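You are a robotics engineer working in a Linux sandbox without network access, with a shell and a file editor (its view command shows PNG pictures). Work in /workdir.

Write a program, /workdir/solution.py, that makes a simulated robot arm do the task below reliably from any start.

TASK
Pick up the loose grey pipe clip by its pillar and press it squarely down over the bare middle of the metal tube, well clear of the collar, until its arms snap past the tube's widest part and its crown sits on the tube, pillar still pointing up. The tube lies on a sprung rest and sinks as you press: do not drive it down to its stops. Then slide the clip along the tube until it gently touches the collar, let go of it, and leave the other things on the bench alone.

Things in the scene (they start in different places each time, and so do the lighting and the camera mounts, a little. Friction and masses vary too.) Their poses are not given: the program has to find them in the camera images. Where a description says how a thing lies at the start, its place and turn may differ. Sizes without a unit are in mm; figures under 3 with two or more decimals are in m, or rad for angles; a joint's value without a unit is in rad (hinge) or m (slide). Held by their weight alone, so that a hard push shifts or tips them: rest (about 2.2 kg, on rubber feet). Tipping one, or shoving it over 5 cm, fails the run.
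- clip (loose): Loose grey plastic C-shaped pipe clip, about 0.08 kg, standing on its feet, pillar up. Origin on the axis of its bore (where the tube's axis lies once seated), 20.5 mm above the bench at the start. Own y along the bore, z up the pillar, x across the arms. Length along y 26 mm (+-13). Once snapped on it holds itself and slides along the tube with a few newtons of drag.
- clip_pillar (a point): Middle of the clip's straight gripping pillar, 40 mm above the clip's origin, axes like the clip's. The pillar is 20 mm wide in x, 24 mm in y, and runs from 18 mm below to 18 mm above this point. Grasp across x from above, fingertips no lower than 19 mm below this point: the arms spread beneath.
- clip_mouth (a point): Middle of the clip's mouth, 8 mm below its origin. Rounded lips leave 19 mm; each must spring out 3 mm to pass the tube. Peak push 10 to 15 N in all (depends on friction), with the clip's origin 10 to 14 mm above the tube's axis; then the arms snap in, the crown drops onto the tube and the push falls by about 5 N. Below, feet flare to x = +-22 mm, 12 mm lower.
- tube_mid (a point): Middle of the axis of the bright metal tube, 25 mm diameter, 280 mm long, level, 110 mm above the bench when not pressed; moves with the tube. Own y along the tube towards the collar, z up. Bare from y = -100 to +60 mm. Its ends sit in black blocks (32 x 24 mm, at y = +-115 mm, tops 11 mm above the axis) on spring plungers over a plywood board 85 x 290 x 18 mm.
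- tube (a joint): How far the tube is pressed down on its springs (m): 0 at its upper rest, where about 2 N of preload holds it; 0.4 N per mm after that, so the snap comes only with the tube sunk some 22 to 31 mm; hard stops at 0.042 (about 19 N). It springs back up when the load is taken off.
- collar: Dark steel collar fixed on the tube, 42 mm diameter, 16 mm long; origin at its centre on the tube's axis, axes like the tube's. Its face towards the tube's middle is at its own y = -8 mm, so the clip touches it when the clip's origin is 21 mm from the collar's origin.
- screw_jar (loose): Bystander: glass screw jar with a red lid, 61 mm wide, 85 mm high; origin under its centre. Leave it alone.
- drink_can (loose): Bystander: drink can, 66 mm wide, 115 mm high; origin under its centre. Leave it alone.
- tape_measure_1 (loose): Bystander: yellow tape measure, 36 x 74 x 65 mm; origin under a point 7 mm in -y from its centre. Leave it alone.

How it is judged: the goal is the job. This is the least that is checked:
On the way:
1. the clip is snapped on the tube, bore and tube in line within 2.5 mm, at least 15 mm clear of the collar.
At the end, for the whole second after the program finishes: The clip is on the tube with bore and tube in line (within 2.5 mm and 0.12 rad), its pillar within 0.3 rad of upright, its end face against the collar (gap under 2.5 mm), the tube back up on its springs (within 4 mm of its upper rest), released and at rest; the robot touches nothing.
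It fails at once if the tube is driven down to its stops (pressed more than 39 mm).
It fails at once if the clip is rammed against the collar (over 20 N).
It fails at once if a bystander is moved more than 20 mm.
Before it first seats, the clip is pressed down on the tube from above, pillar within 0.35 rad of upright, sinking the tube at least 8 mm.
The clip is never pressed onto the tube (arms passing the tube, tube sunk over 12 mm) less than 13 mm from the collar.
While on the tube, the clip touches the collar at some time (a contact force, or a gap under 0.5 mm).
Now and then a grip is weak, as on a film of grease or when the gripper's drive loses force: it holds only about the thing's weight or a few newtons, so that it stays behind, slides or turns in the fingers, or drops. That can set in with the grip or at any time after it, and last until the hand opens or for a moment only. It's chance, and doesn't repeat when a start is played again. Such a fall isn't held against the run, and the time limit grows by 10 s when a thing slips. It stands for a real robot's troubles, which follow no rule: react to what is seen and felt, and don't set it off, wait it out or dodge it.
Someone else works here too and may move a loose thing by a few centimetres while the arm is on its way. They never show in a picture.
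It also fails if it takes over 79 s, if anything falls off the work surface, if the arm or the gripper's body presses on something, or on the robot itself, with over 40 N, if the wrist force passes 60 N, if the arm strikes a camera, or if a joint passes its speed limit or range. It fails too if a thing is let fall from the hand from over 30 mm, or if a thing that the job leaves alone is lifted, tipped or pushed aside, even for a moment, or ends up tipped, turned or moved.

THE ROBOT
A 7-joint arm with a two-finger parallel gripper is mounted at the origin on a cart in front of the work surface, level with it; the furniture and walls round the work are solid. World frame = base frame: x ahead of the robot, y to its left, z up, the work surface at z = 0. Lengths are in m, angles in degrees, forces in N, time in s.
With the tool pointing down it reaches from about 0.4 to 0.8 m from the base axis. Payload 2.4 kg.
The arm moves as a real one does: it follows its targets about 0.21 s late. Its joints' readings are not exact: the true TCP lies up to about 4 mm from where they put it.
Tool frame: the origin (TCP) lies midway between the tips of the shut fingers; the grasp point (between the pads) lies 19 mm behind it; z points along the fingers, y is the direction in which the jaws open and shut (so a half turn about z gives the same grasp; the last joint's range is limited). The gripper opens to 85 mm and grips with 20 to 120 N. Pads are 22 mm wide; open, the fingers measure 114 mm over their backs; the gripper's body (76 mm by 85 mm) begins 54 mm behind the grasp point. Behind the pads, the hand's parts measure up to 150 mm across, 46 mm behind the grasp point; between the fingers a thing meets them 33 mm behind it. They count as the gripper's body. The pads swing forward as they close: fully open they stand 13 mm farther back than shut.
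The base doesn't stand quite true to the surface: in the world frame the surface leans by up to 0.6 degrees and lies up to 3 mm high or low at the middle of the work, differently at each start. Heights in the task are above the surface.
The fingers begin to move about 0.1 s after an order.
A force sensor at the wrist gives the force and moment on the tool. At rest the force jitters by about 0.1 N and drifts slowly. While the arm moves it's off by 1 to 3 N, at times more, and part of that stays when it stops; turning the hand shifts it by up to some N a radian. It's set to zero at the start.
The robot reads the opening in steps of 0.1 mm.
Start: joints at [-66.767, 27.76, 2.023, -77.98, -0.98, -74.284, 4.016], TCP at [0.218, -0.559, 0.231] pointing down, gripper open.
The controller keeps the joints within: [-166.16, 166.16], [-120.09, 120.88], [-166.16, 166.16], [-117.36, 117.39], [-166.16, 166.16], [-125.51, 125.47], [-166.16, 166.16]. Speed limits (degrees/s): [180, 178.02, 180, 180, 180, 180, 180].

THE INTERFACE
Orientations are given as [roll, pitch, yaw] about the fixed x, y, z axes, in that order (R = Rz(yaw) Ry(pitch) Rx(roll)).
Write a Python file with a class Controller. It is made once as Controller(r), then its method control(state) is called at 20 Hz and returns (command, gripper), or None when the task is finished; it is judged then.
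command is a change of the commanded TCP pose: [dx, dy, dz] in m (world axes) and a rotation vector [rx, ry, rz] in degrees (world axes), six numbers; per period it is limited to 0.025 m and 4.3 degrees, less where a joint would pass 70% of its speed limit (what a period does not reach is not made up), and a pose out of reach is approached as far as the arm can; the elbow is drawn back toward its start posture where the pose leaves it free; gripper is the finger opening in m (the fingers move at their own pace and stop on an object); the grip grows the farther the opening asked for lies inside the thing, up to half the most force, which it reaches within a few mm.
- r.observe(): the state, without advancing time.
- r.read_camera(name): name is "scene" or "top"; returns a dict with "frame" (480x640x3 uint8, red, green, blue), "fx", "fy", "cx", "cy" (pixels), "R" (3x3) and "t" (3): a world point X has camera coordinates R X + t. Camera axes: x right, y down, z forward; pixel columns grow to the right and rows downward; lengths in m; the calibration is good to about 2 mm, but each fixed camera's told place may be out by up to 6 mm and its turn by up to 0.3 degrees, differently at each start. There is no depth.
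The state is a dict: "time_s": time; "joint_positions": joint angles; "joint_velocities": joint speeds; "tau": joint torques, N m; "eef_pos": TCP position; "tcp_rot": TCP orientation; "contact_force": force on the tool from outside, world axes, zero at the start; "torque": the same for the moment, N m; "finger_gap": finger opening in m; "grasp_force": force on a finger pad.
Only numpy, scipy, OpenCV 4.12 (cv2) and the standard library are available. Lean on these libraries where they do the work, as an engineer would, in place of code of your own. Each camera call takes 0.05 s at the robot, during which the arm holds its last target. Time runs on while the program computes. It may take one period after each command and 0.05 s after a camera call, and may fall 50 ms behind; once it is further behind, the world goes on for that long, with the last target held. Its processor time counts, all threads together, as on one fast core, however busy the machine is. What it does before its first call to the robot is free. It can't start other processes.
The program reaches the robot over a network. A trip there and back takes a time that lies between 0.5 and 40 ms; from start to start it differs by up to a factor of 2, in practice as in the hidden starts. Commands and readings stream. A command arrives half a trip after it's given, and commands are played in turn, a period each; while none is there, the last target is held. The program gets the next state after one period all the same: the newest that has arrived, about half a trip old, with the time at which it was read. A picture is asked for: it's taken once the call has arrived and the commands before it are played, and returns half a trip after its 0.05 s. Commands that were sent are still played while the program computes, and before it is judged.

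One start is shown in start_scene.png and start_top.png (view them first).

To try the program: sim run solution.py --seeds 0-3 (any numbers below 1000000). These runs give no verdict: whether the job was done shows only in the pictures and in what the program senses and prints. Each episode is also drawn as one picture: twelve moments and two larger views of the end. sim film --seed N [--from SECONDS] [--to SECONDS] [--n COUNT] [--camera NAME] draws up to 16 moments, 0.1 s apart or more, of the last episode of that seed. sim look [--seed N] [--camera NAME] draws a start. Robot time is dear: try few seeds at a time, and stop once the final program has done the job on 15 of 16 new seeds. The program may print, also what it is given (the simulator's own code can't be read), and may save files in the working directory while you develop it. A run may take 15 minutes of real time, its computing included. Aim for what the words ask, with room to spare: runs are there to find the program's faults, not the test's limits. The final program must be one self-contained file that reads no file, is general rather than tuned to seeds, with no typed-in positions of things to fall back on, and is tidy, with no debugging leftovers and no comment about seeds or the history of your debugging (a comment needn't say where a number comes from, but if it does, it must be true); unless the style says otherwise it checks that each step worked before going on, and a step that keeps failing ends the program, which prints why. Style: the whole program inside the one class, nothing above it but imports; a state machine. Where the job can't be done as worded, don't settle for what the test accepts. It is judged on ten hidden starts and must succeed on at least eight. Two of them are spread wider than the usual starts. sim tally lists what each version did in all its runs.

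View /workdir/start_scene.png

View /workdir/start_top.png

```bash
cd /workdir; ls -la; sim --help; sim run --help; sim look --help; sim film --help; nproc; python3 -V
```

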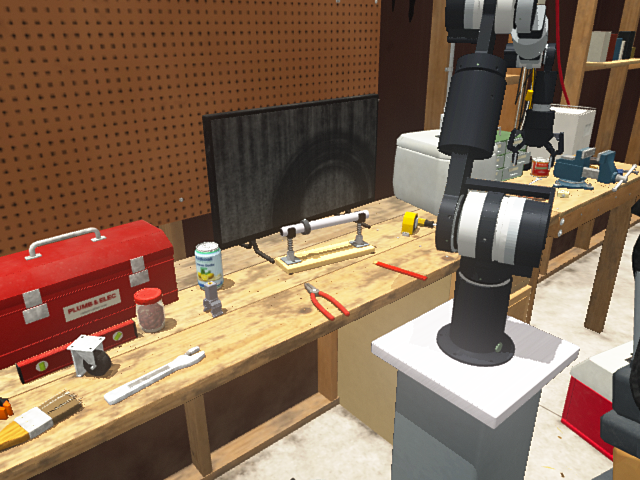

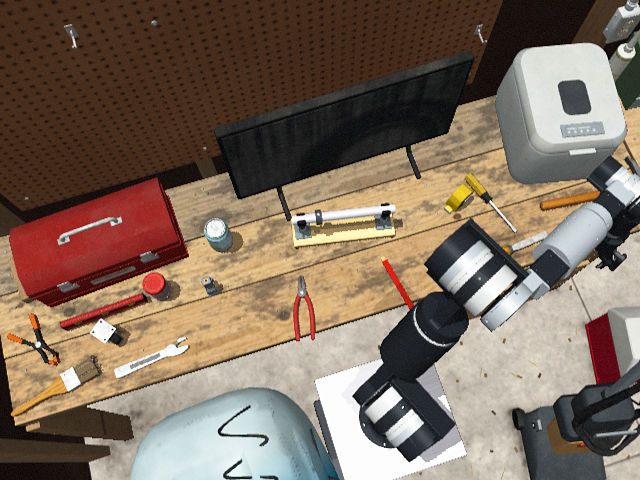

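```text
total 1044
drwxr-xr-x  3 agent agent   4096 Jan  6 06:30 .
drwxr-xr-x 23 root  root    4096 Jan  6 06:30 ..
drwxr-xr-x  2 agent agent   4096 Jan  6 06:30 pics
-rw-r--r--  1 agent agent 481987 Jan  1  1970 start_scene.png
-rw-r--r--  1 agent agent 570714 Jan  1  1970 start_top.png
usage: sim [-h] {run,look,film,tally} ...

positional arguments:
  {run,look,film,tally}

options:
  -h, --help            show this help message and exit
usage: sim run [-h] [--seeds SEEDS] [--film] program

positional arguments:
  program

options:
  -h, --help     show this help message and exit
  --seeds SEEDS
  --film
usage: sim look [-h] [--seed SEED] [--camera CAMERA]

options:
  -h, --help       show this help message and exit
  --seed SEED
  --camera CAMERA
usage: sim film [-h] [--seed SEED] [--from START] [--to STOP] [--n N]
                [--camera CAMERA]

options:
  -h, --help       show this help message and exit
  --seed SEED
  --from START
  --to STOP
  --n N
  --camera CAMERA
4
Python 3.13.15
```

```bash
cd /workdir; for s in 1 2 3; do sim look --seed $s; done; ls -la pics; sim tally; python3 -c "import scipy, cv2, numpy; print(scipy.__version__, cv2.__version__, numpy.__version__)"; pip list 2>/dev/null
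```

```text
picture: /workdir/pics/look_1.png
picture: /workdir/pics/look_2.png
picture: /workdir/pics/look_3.png
total 1472
drwxr-xr-x 2 agent agent   4096 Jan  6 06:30 .
drwxr-xr-x 3 agent agent   4096 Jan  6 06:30 ..
-rw-r--r-- 1 agent agent 498703 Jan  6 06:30 look_1.png
-rw-r--r-- 1 agent agent 500152 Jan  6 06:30 look_2.png
-rw-r--r-- 1 agent agent 493190 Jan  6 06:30 look_3.png
no runs yet
1.16.1 4.12.0 2.3.5
```

```bash
cd /workdir; mkdir -p data; cat > grab.py <<'E'
import numpy as np, pickle, os, time
class Controller:
    def __init__(s, r):
        s.r=r
    def control(s, st):
        d={'st':st}
        for c in ('scene','top'):
            d[c]=s.r.read_camera(c)
        d['top2']=s.r.read_camera('top')
        print(st, {k:v for k,v in d['top'].items() if k!='frame'}, {k:v for k,v in d['scene'].items() if k!='frame'})
        pickle.dump(d,open('/workdir/data/g_%d.pkl'%time.time_ns(),'wb'))
        return None
E
time sim run grab.py --seeds 0-1; ls data pics
```

View /workdir/pics/look_1.png

View /workdir/pics/look_2.png

```text
seed 0: ran (1.52 s)
  peaks (forces smoothed over 0.04 s; joint_speed as a share of its limit): {'wrist_N': 0.02, 'joint_speed': 0.0}
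  printed:
    {'time_s': 0.0, 'joint_positions': array([-66.76648684,  27.76093553,   2.02662561, -77.98277031,
            -0.97458334, -74.28450938,   4.01662263]), 'joint_velocities': array([-0.05170069, -0.02479989, -0.0441792 ,  0.03370182,  0.01843401,
            0.08955815,  0.01162636]), 'tau': array([-1.17350682e-01, -3.89335215e+01, -1.52936659e+00,  1.66505935e+01,
           -6.24915559e-01,  6.44348381e-04,  1.72742911e-02]), 'eef_pos': array([ 0.21803007, -0.55892922,  0.23122004]), 'tcp_rot': array([-1.79995077e+02,  1.16223628e-02, -6.86904908e+01]), 'contact_force': array([0., 0., 0.]), 'torque': array([-0.00415663, -0.00268866, -0.00625222]), 'grasp_force': 0.0, 'finger_gap': 0.085386} {'fx': 640.3310773411761, 'fy': 640.3310773411761, 'cx': 325.412020727461, 'cy': 244.9250889711089, 'R': array([[-0.26324195, -0.96472477, -0.00312936],
           [-0.91015074,  0.24942344, -0.33077724],
           [ 0.31988954, -0.08422625, -0.94370367]]), 't': array([0.16032541, 0.4702387 , 1.66485433])} {'fx': 499.8052431938592, 'fy': 499.8052431938592, 'cx': 315.46691623139594, 'cy': 240.5285458872361, 'R': array([[-0.66714203, -0.74434538, -0.02952061],
           [-0.27193907,  0.28024462, -0.9206042 ],
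           [ 0.69352048, -0.60614595, -0.38937956]]), 't': array([0.30839404, 0.20515407, 1.058394  ])}
seed 1: ran (1.5 s)
  peaks (forces smoothed over 0.04 s; joint_speed as a share of its limit): {'wrist_N': 0.03, 'joint_speed': 0.0}
  printed:
    {'time_s': 0.0, 'joint_positions': array([-66.76777789,  27.81812246,   2.02610041, -78.02897477,
            -0.97473883, -74.28404478,   4.01638537]), 'joint_velocities': array([-0.05666054,  0.00027788,  0.0698252 ,  0.0661898 ,  0.00132485,
           -0.02979269,  0.02386958]), 'tau': array([ 2.45535308e-01, -3.48761527e+01, -1.37707957e+00,  1.42562381e+01,
           -5.87002712e-01, -7.73259486e-04,  1.69815424e-02]), 'eef_pos': array([ 0.21785847, -0.55859222,  0.23030691]), 'tcp_rot': array([ 1.79999647e+02,  1.14395976e-01, -6.86912111e+01]), 'contact_force': array([0., 0., 0.]), 'torque': array([ 0.00616976, -0.01411612,  0.0041764 ]), 'grasp_force': 0.0, 'finger_gap': 0.085386} {'fx': 640.3310773411761, 'fy': 640.3310773411761, 'cx': 325.412020727461, 'cy': 244.9250889711089, 'R': array([[-0.3169852 , -0.94841231, -0.00587196],
           [-0.90140031,  0.30318638, -0.30912051],
           [ 0.294954  , -0.09269364, -0.95100475]]), 't': array([0.16301108, 0.43503061, 1.66960653])} {'fx': 499.8052431938592, 'fy': 499.8052431938592, 'cx': 315.46691623139594, 'cy': 240.5285458872361, 'R': array([[-6.43064078e-01, -7.65812090e-01,  6.59532175e-04],
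           [-3.00852906e-01,  2.51838604e-01, -9.19817833e-01],
           [ 7.04241521e-01, -5.91700229e-01, -3.92345153e-01]]), 't': array([0.34932114, 0.21725805, 1.05272923])}
2 run
data:
g_1799217065923811332.pkl
g_1799217066730039734.pkl

pics:
look_1.png
look_2.png
look_3.png

real	0m4.708s
user	0m0.019s
sys	0m0.008s
```

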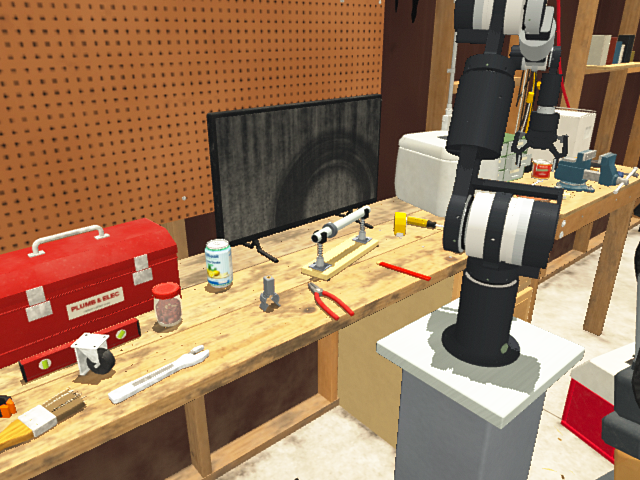

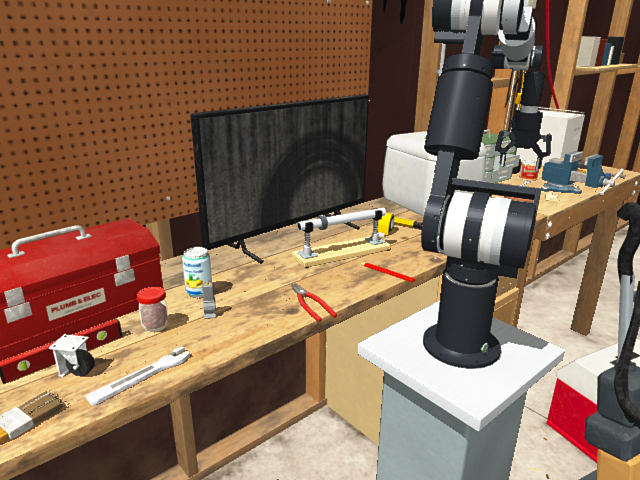

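```bash
cd /workdir; sed -i '/print(st/d; /top2/d' grab.py; sim run grab.py --seeds 2-23 | grep -c ran; cat > common.py <<'E'
import numpy as np, pickle, glob, cv2
D=[pickle.load(open(f,'rb')) for f in sorted(glob.glob('/workdir/data/g_*.pkl'))]
def proj(c,P):
    q=np.asarray(P)@c['R'].T+c['t']; return np.stack([c['fx']*q[...,0]/q[...,2]+c['cx'],c['fy']*q[...,1]/q[...,2]+c['cy']],-1)
def back(c,u,v,z):
    o=-c['R'].T@c['t']; d=c['R'].T@np.array([(u-c['cx'])/c['fx'],(v-c['cy'])/c['fy'],1]); return o+d*(z-o[2])/d[2]
def ortho(c,z,x0=.3,x1=.9,y0=-.5,y1=.6,res=.002):
    X,Y=np.meshgrid(np.arange(x1,x0,-res),np.arange(y1,y0,-res),indexing='ij')
    p=proj(c,np.stack([X,Y,X*0+z],-1)).astype(np.float32)
    return cv2.remap(c['frame'],p[...,0],p[...,1],cv2.INTER_LINEAR)
def save(n,im): cv2.imwrite('/workdir/pics/'+n+'.png',im[...,::-1])
def grid(ims,w):
    ims=list(ims)
    while len(ims)%w: ims.append(ims[0]*0)
    return np.vstack([np.hstack(ims[i:i+w]) for i in range(0,len(ims),w)])
E
python3 -c "
from common import *
print(len(D))
for c in ('top','scene'): print(-D[0][c]['R'].T@D[0][c]['t'])
save('o',grid([ortho(d['top'],0.0,res=.0025) for d in D],4))
print(np.abs(D[0]['top']['frame'].astype(float)-D[0]['top2']['frame']).mean())
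"
```

View /workdir/pics/o.png

```text
22
24
[-0.04864829  0.17746827  1.72323781]
[-0.45137704  0.83570052  0.61264065]
2.5539029947916667
```

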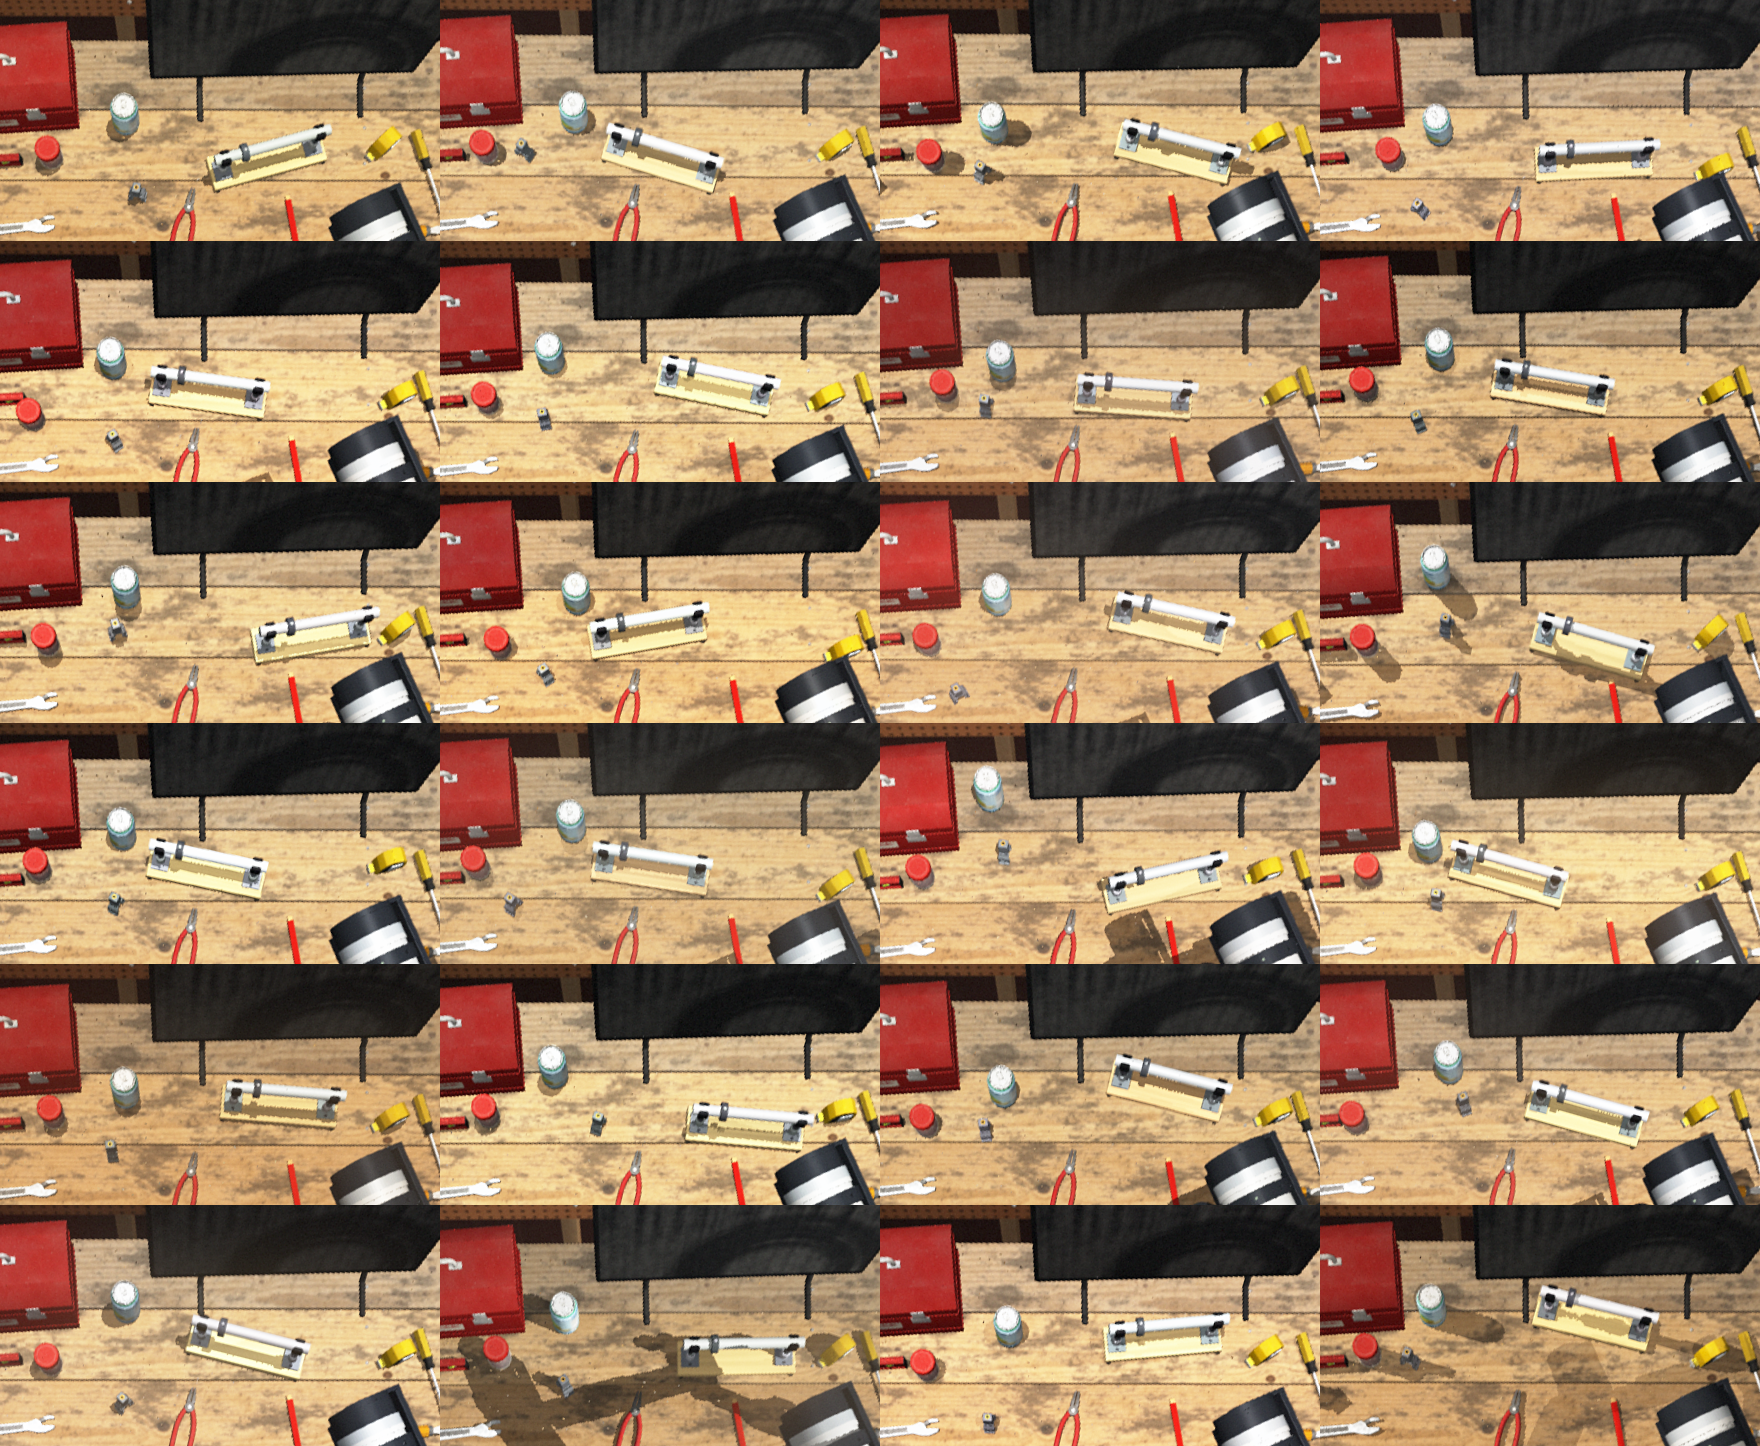

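```bash
cd /workdir; cat > z.py <<'E'
from common import *
px=[(137,192),(525,149),(982,171),(1420,208),(114,440),(544,419),(985,405),(1417,421),(117,630),(545,674),(959,692),(1446,626)]
ims=[]
for i,(u,v) in enumerate(px):
    u-=440*(i%4); v-=241*(i//4)
    P=np.array([.9-v*.0025,.6-u*.0025,0]); c=D[i]['top']; q=proj(c,P); P=back(c,*q,.035); print(i,P)
    for n in ('top','scene'):
        c=D[i][n]; a,b=proj(c,P).round().astype(int)
        ims.append(cv2.resize(c['frame'][b-22:b+22,a-18:a+18],None,fx=8,fy=8,interpolation=cv2.INTER_NEAREST))
save('z',grid(ims,6))
ims=[]
for i in (0,1,21):
  for n in ('top','scene'):
    c=D[i][n]; a,b=proj(c,[.52,[-.07,.04,-.13][[0,1,21].index(i)],.06]).round().astype(int)
    ims.append(cv2.resize(c['frame'][b-40:b+40,a-70:a+70],None,fx=6,fy=6,interpolation=cv2.INTER_NEAREST))
save('t',grid(ims,2))
E
python3 z.py
```

View /workdir/pics/z.png

View /workdir/pics/t.png

```text
0 [0.41048147 0.25587451 0.035     ]
1 [0.51554655 0.38324664 0.035     ]
2 [0.46143886 0.3412317  0.035     ]
3 [0.37074983 0.34623994 0.035     ]
4 [0.39270907 0.31189142 0.035     ]
5 [0.44471998 0.33670147 0.035     ]
6 [0.47889888 0.33381953 0.035     ]
7 [0.43940092 0.35370641 0.035     ]
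8 [0.5178284  0.30487013 0.035     ]
9 [0.40990952 0.33438686 0.035     ]
10 [0.36629054 0.39775508 0.035     ]
11 [0.52707484 0.28283357 0.035     ]
```

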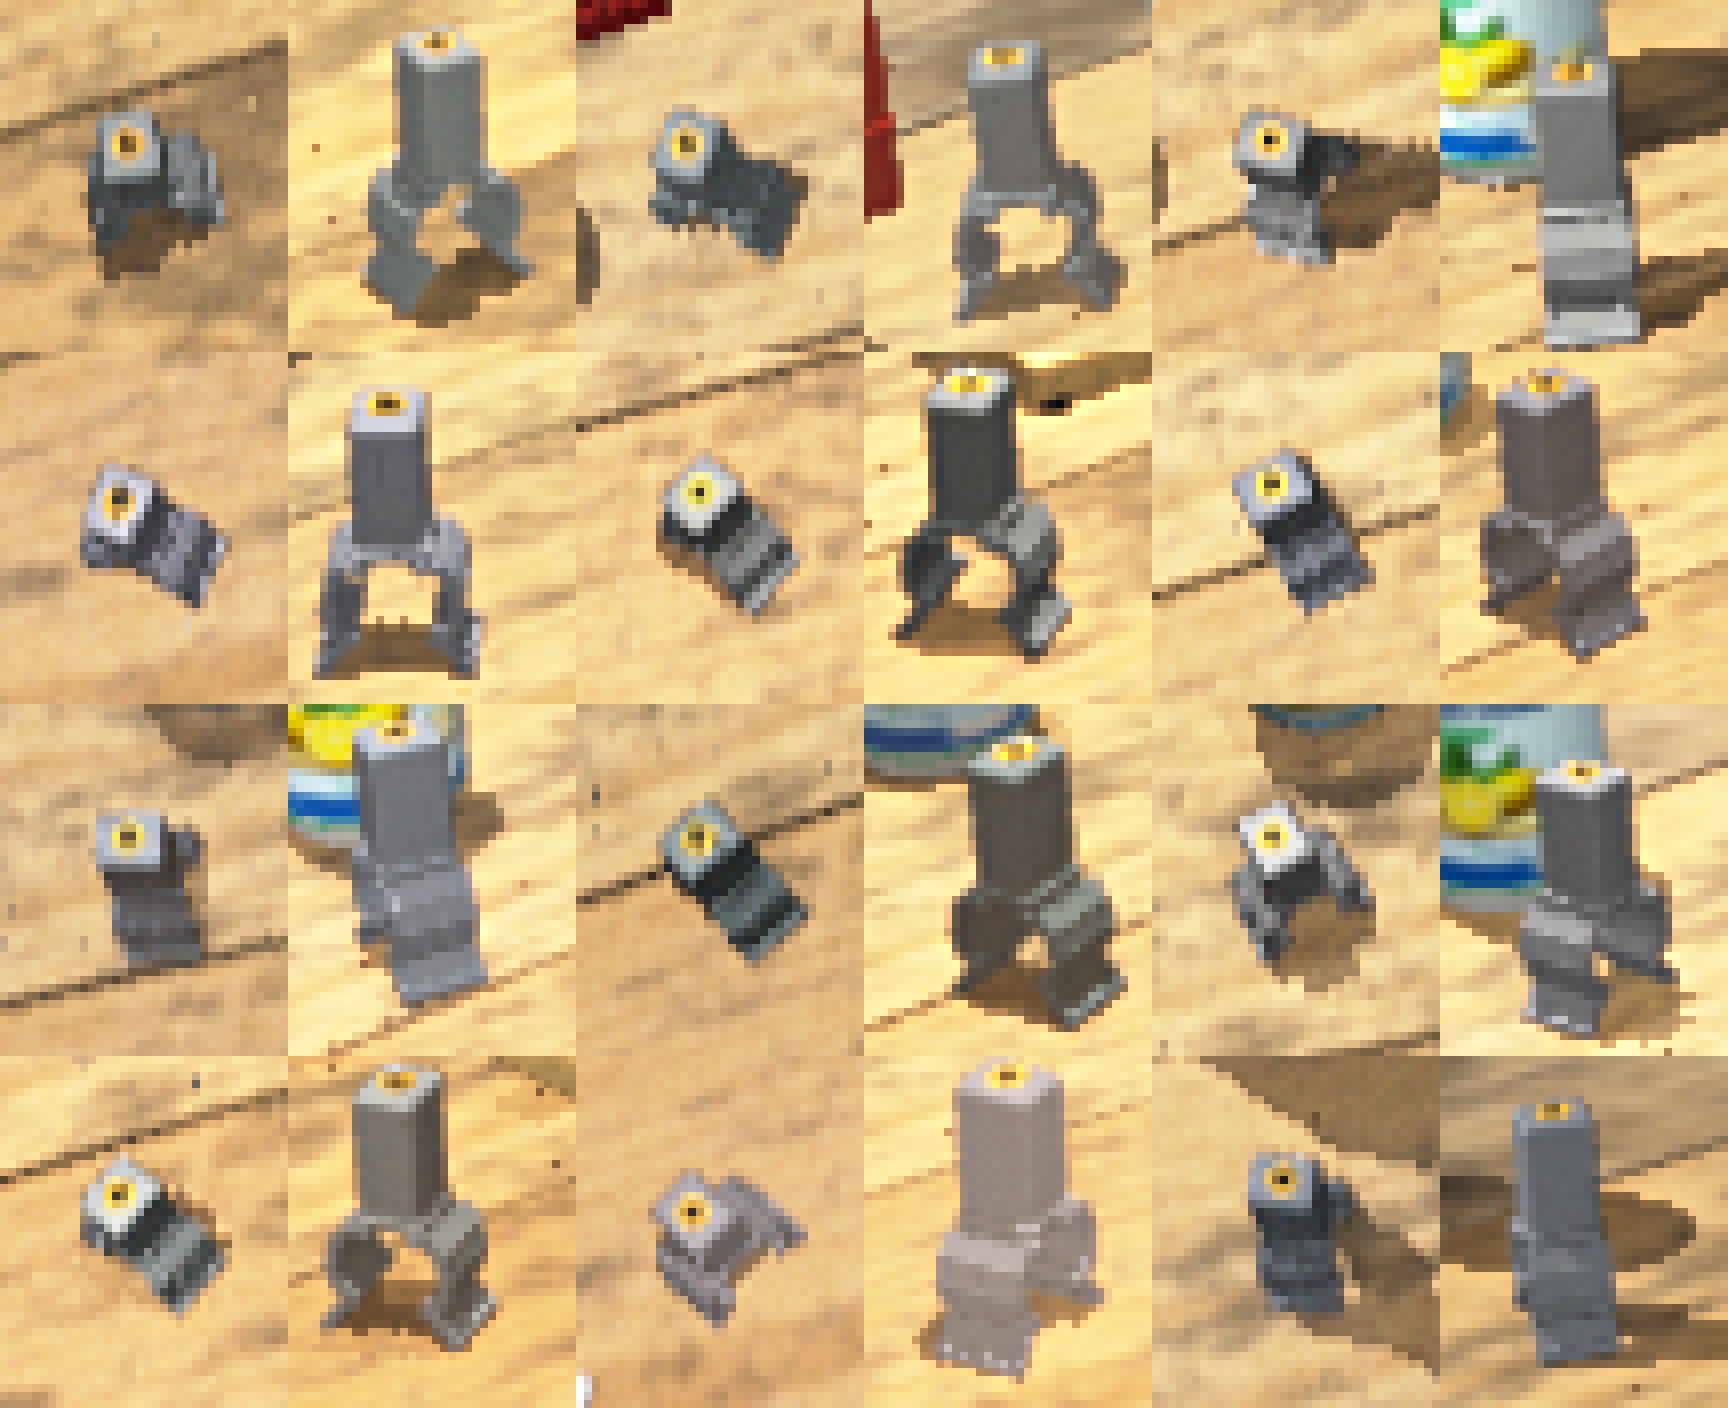

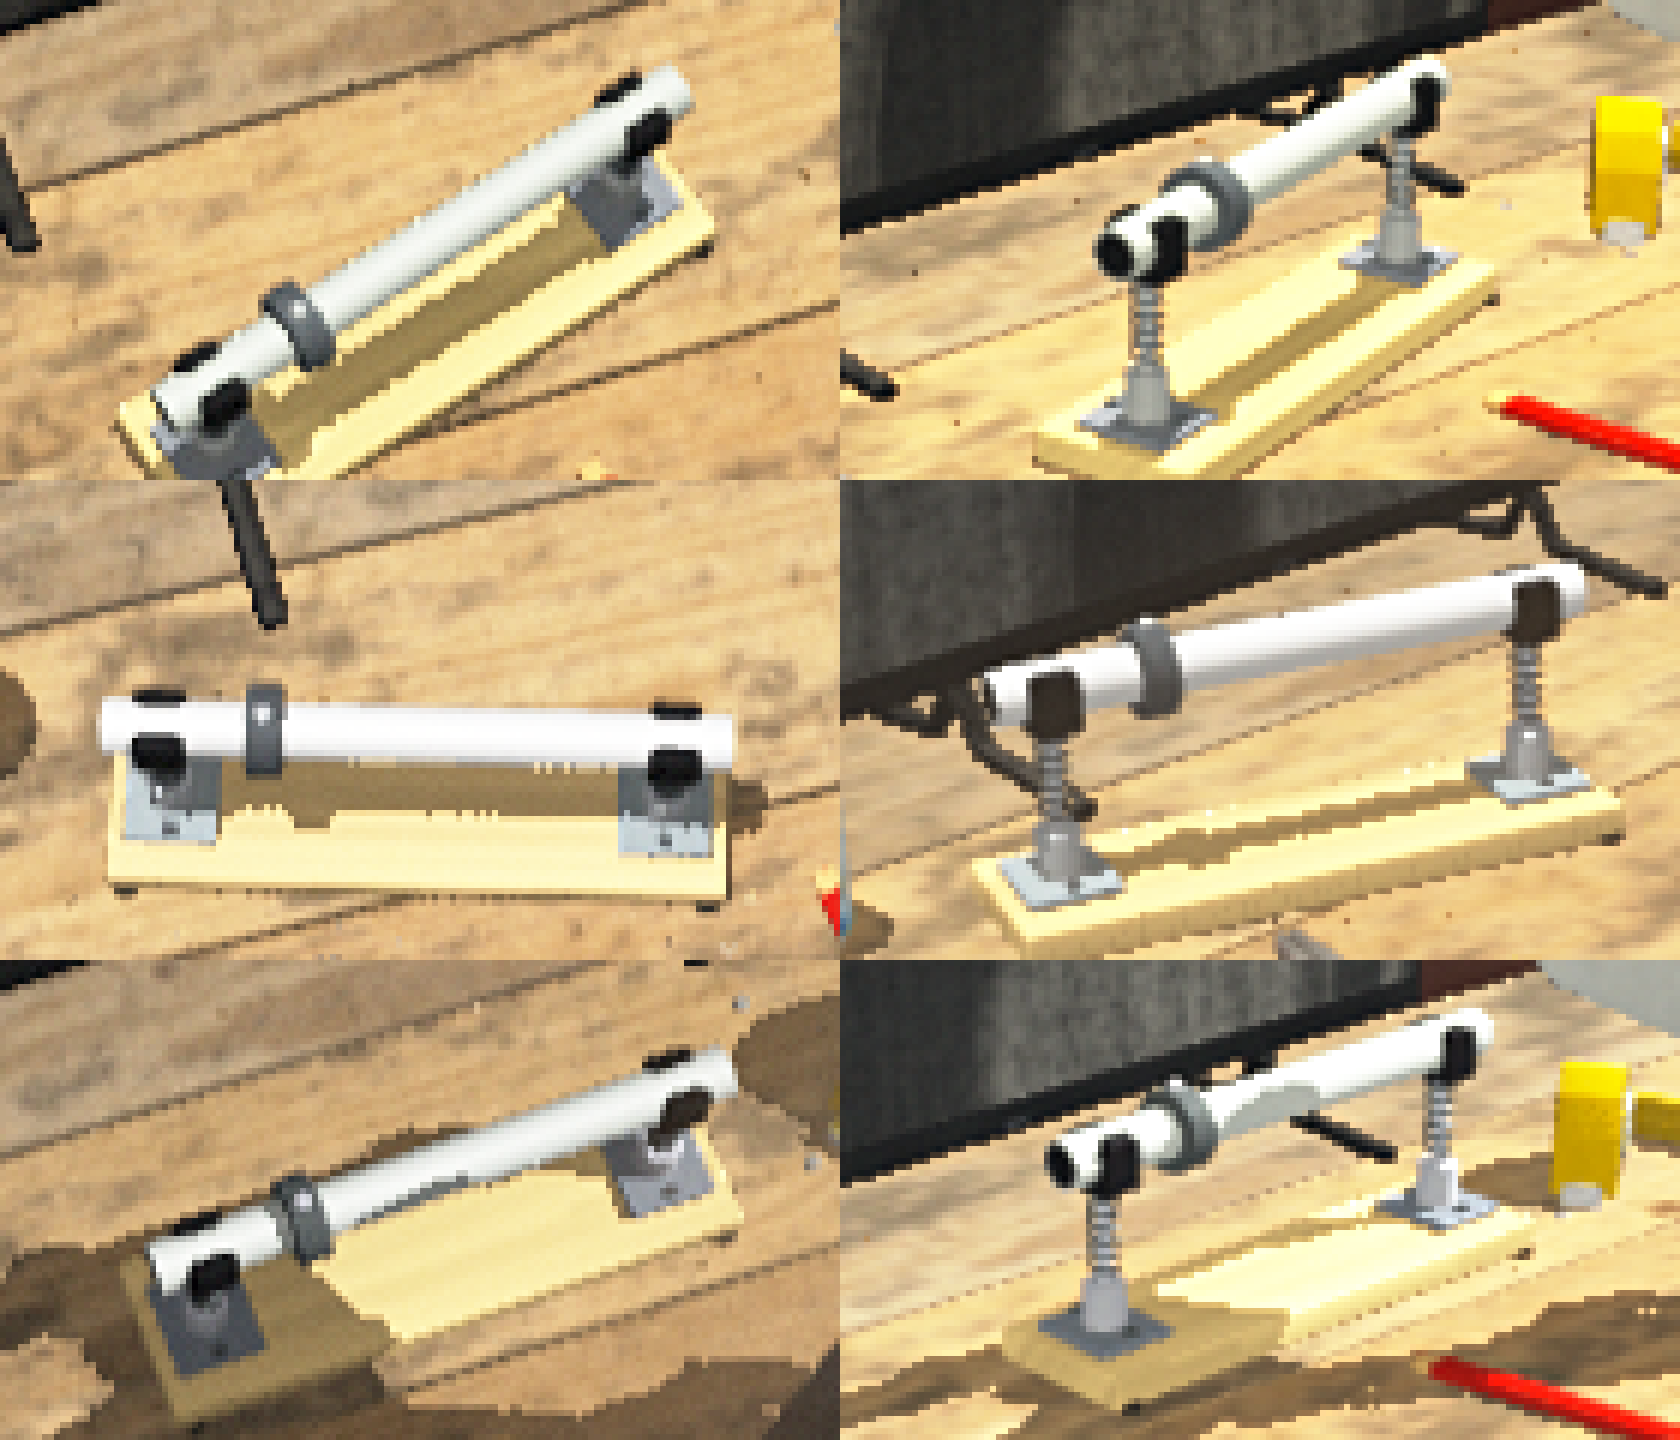

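```bash
cd /workdir; cat > f.py <<'E'
from common import *
ims=[]
for i in (0,6,10,11,16,21):
  for n in ('top','scene'):
    c=D[i][n]; a,b=proj(c,[.48,.15,.06]).round().astype(int)
    f=c['frame'][b-65:b+75,a-140:a+140].astype(np.float32)
    r=(f[...,2]+4)/(f[...,0]+4)
    g=np.clip((r-.5)/.5,0,1)*255
    ims.append(cv2.resize(cv2.applyColorMap(g.astype(np.uint8),cv2.COLORMAP_JET)[...,::-1],None,fx=2,fy=2,interpolation=cv2.INTER_NEAREST))
save('t',grid(ims,3))
c=D[0]['top']; 
save('o',np.vstack([ortho(c,z,0.1,.9,-.9,.7,.002) for z in (0,.25)]))
E
python3 f.py
```

View /workdir/pics/t.png

View /workdir/pics/o.png

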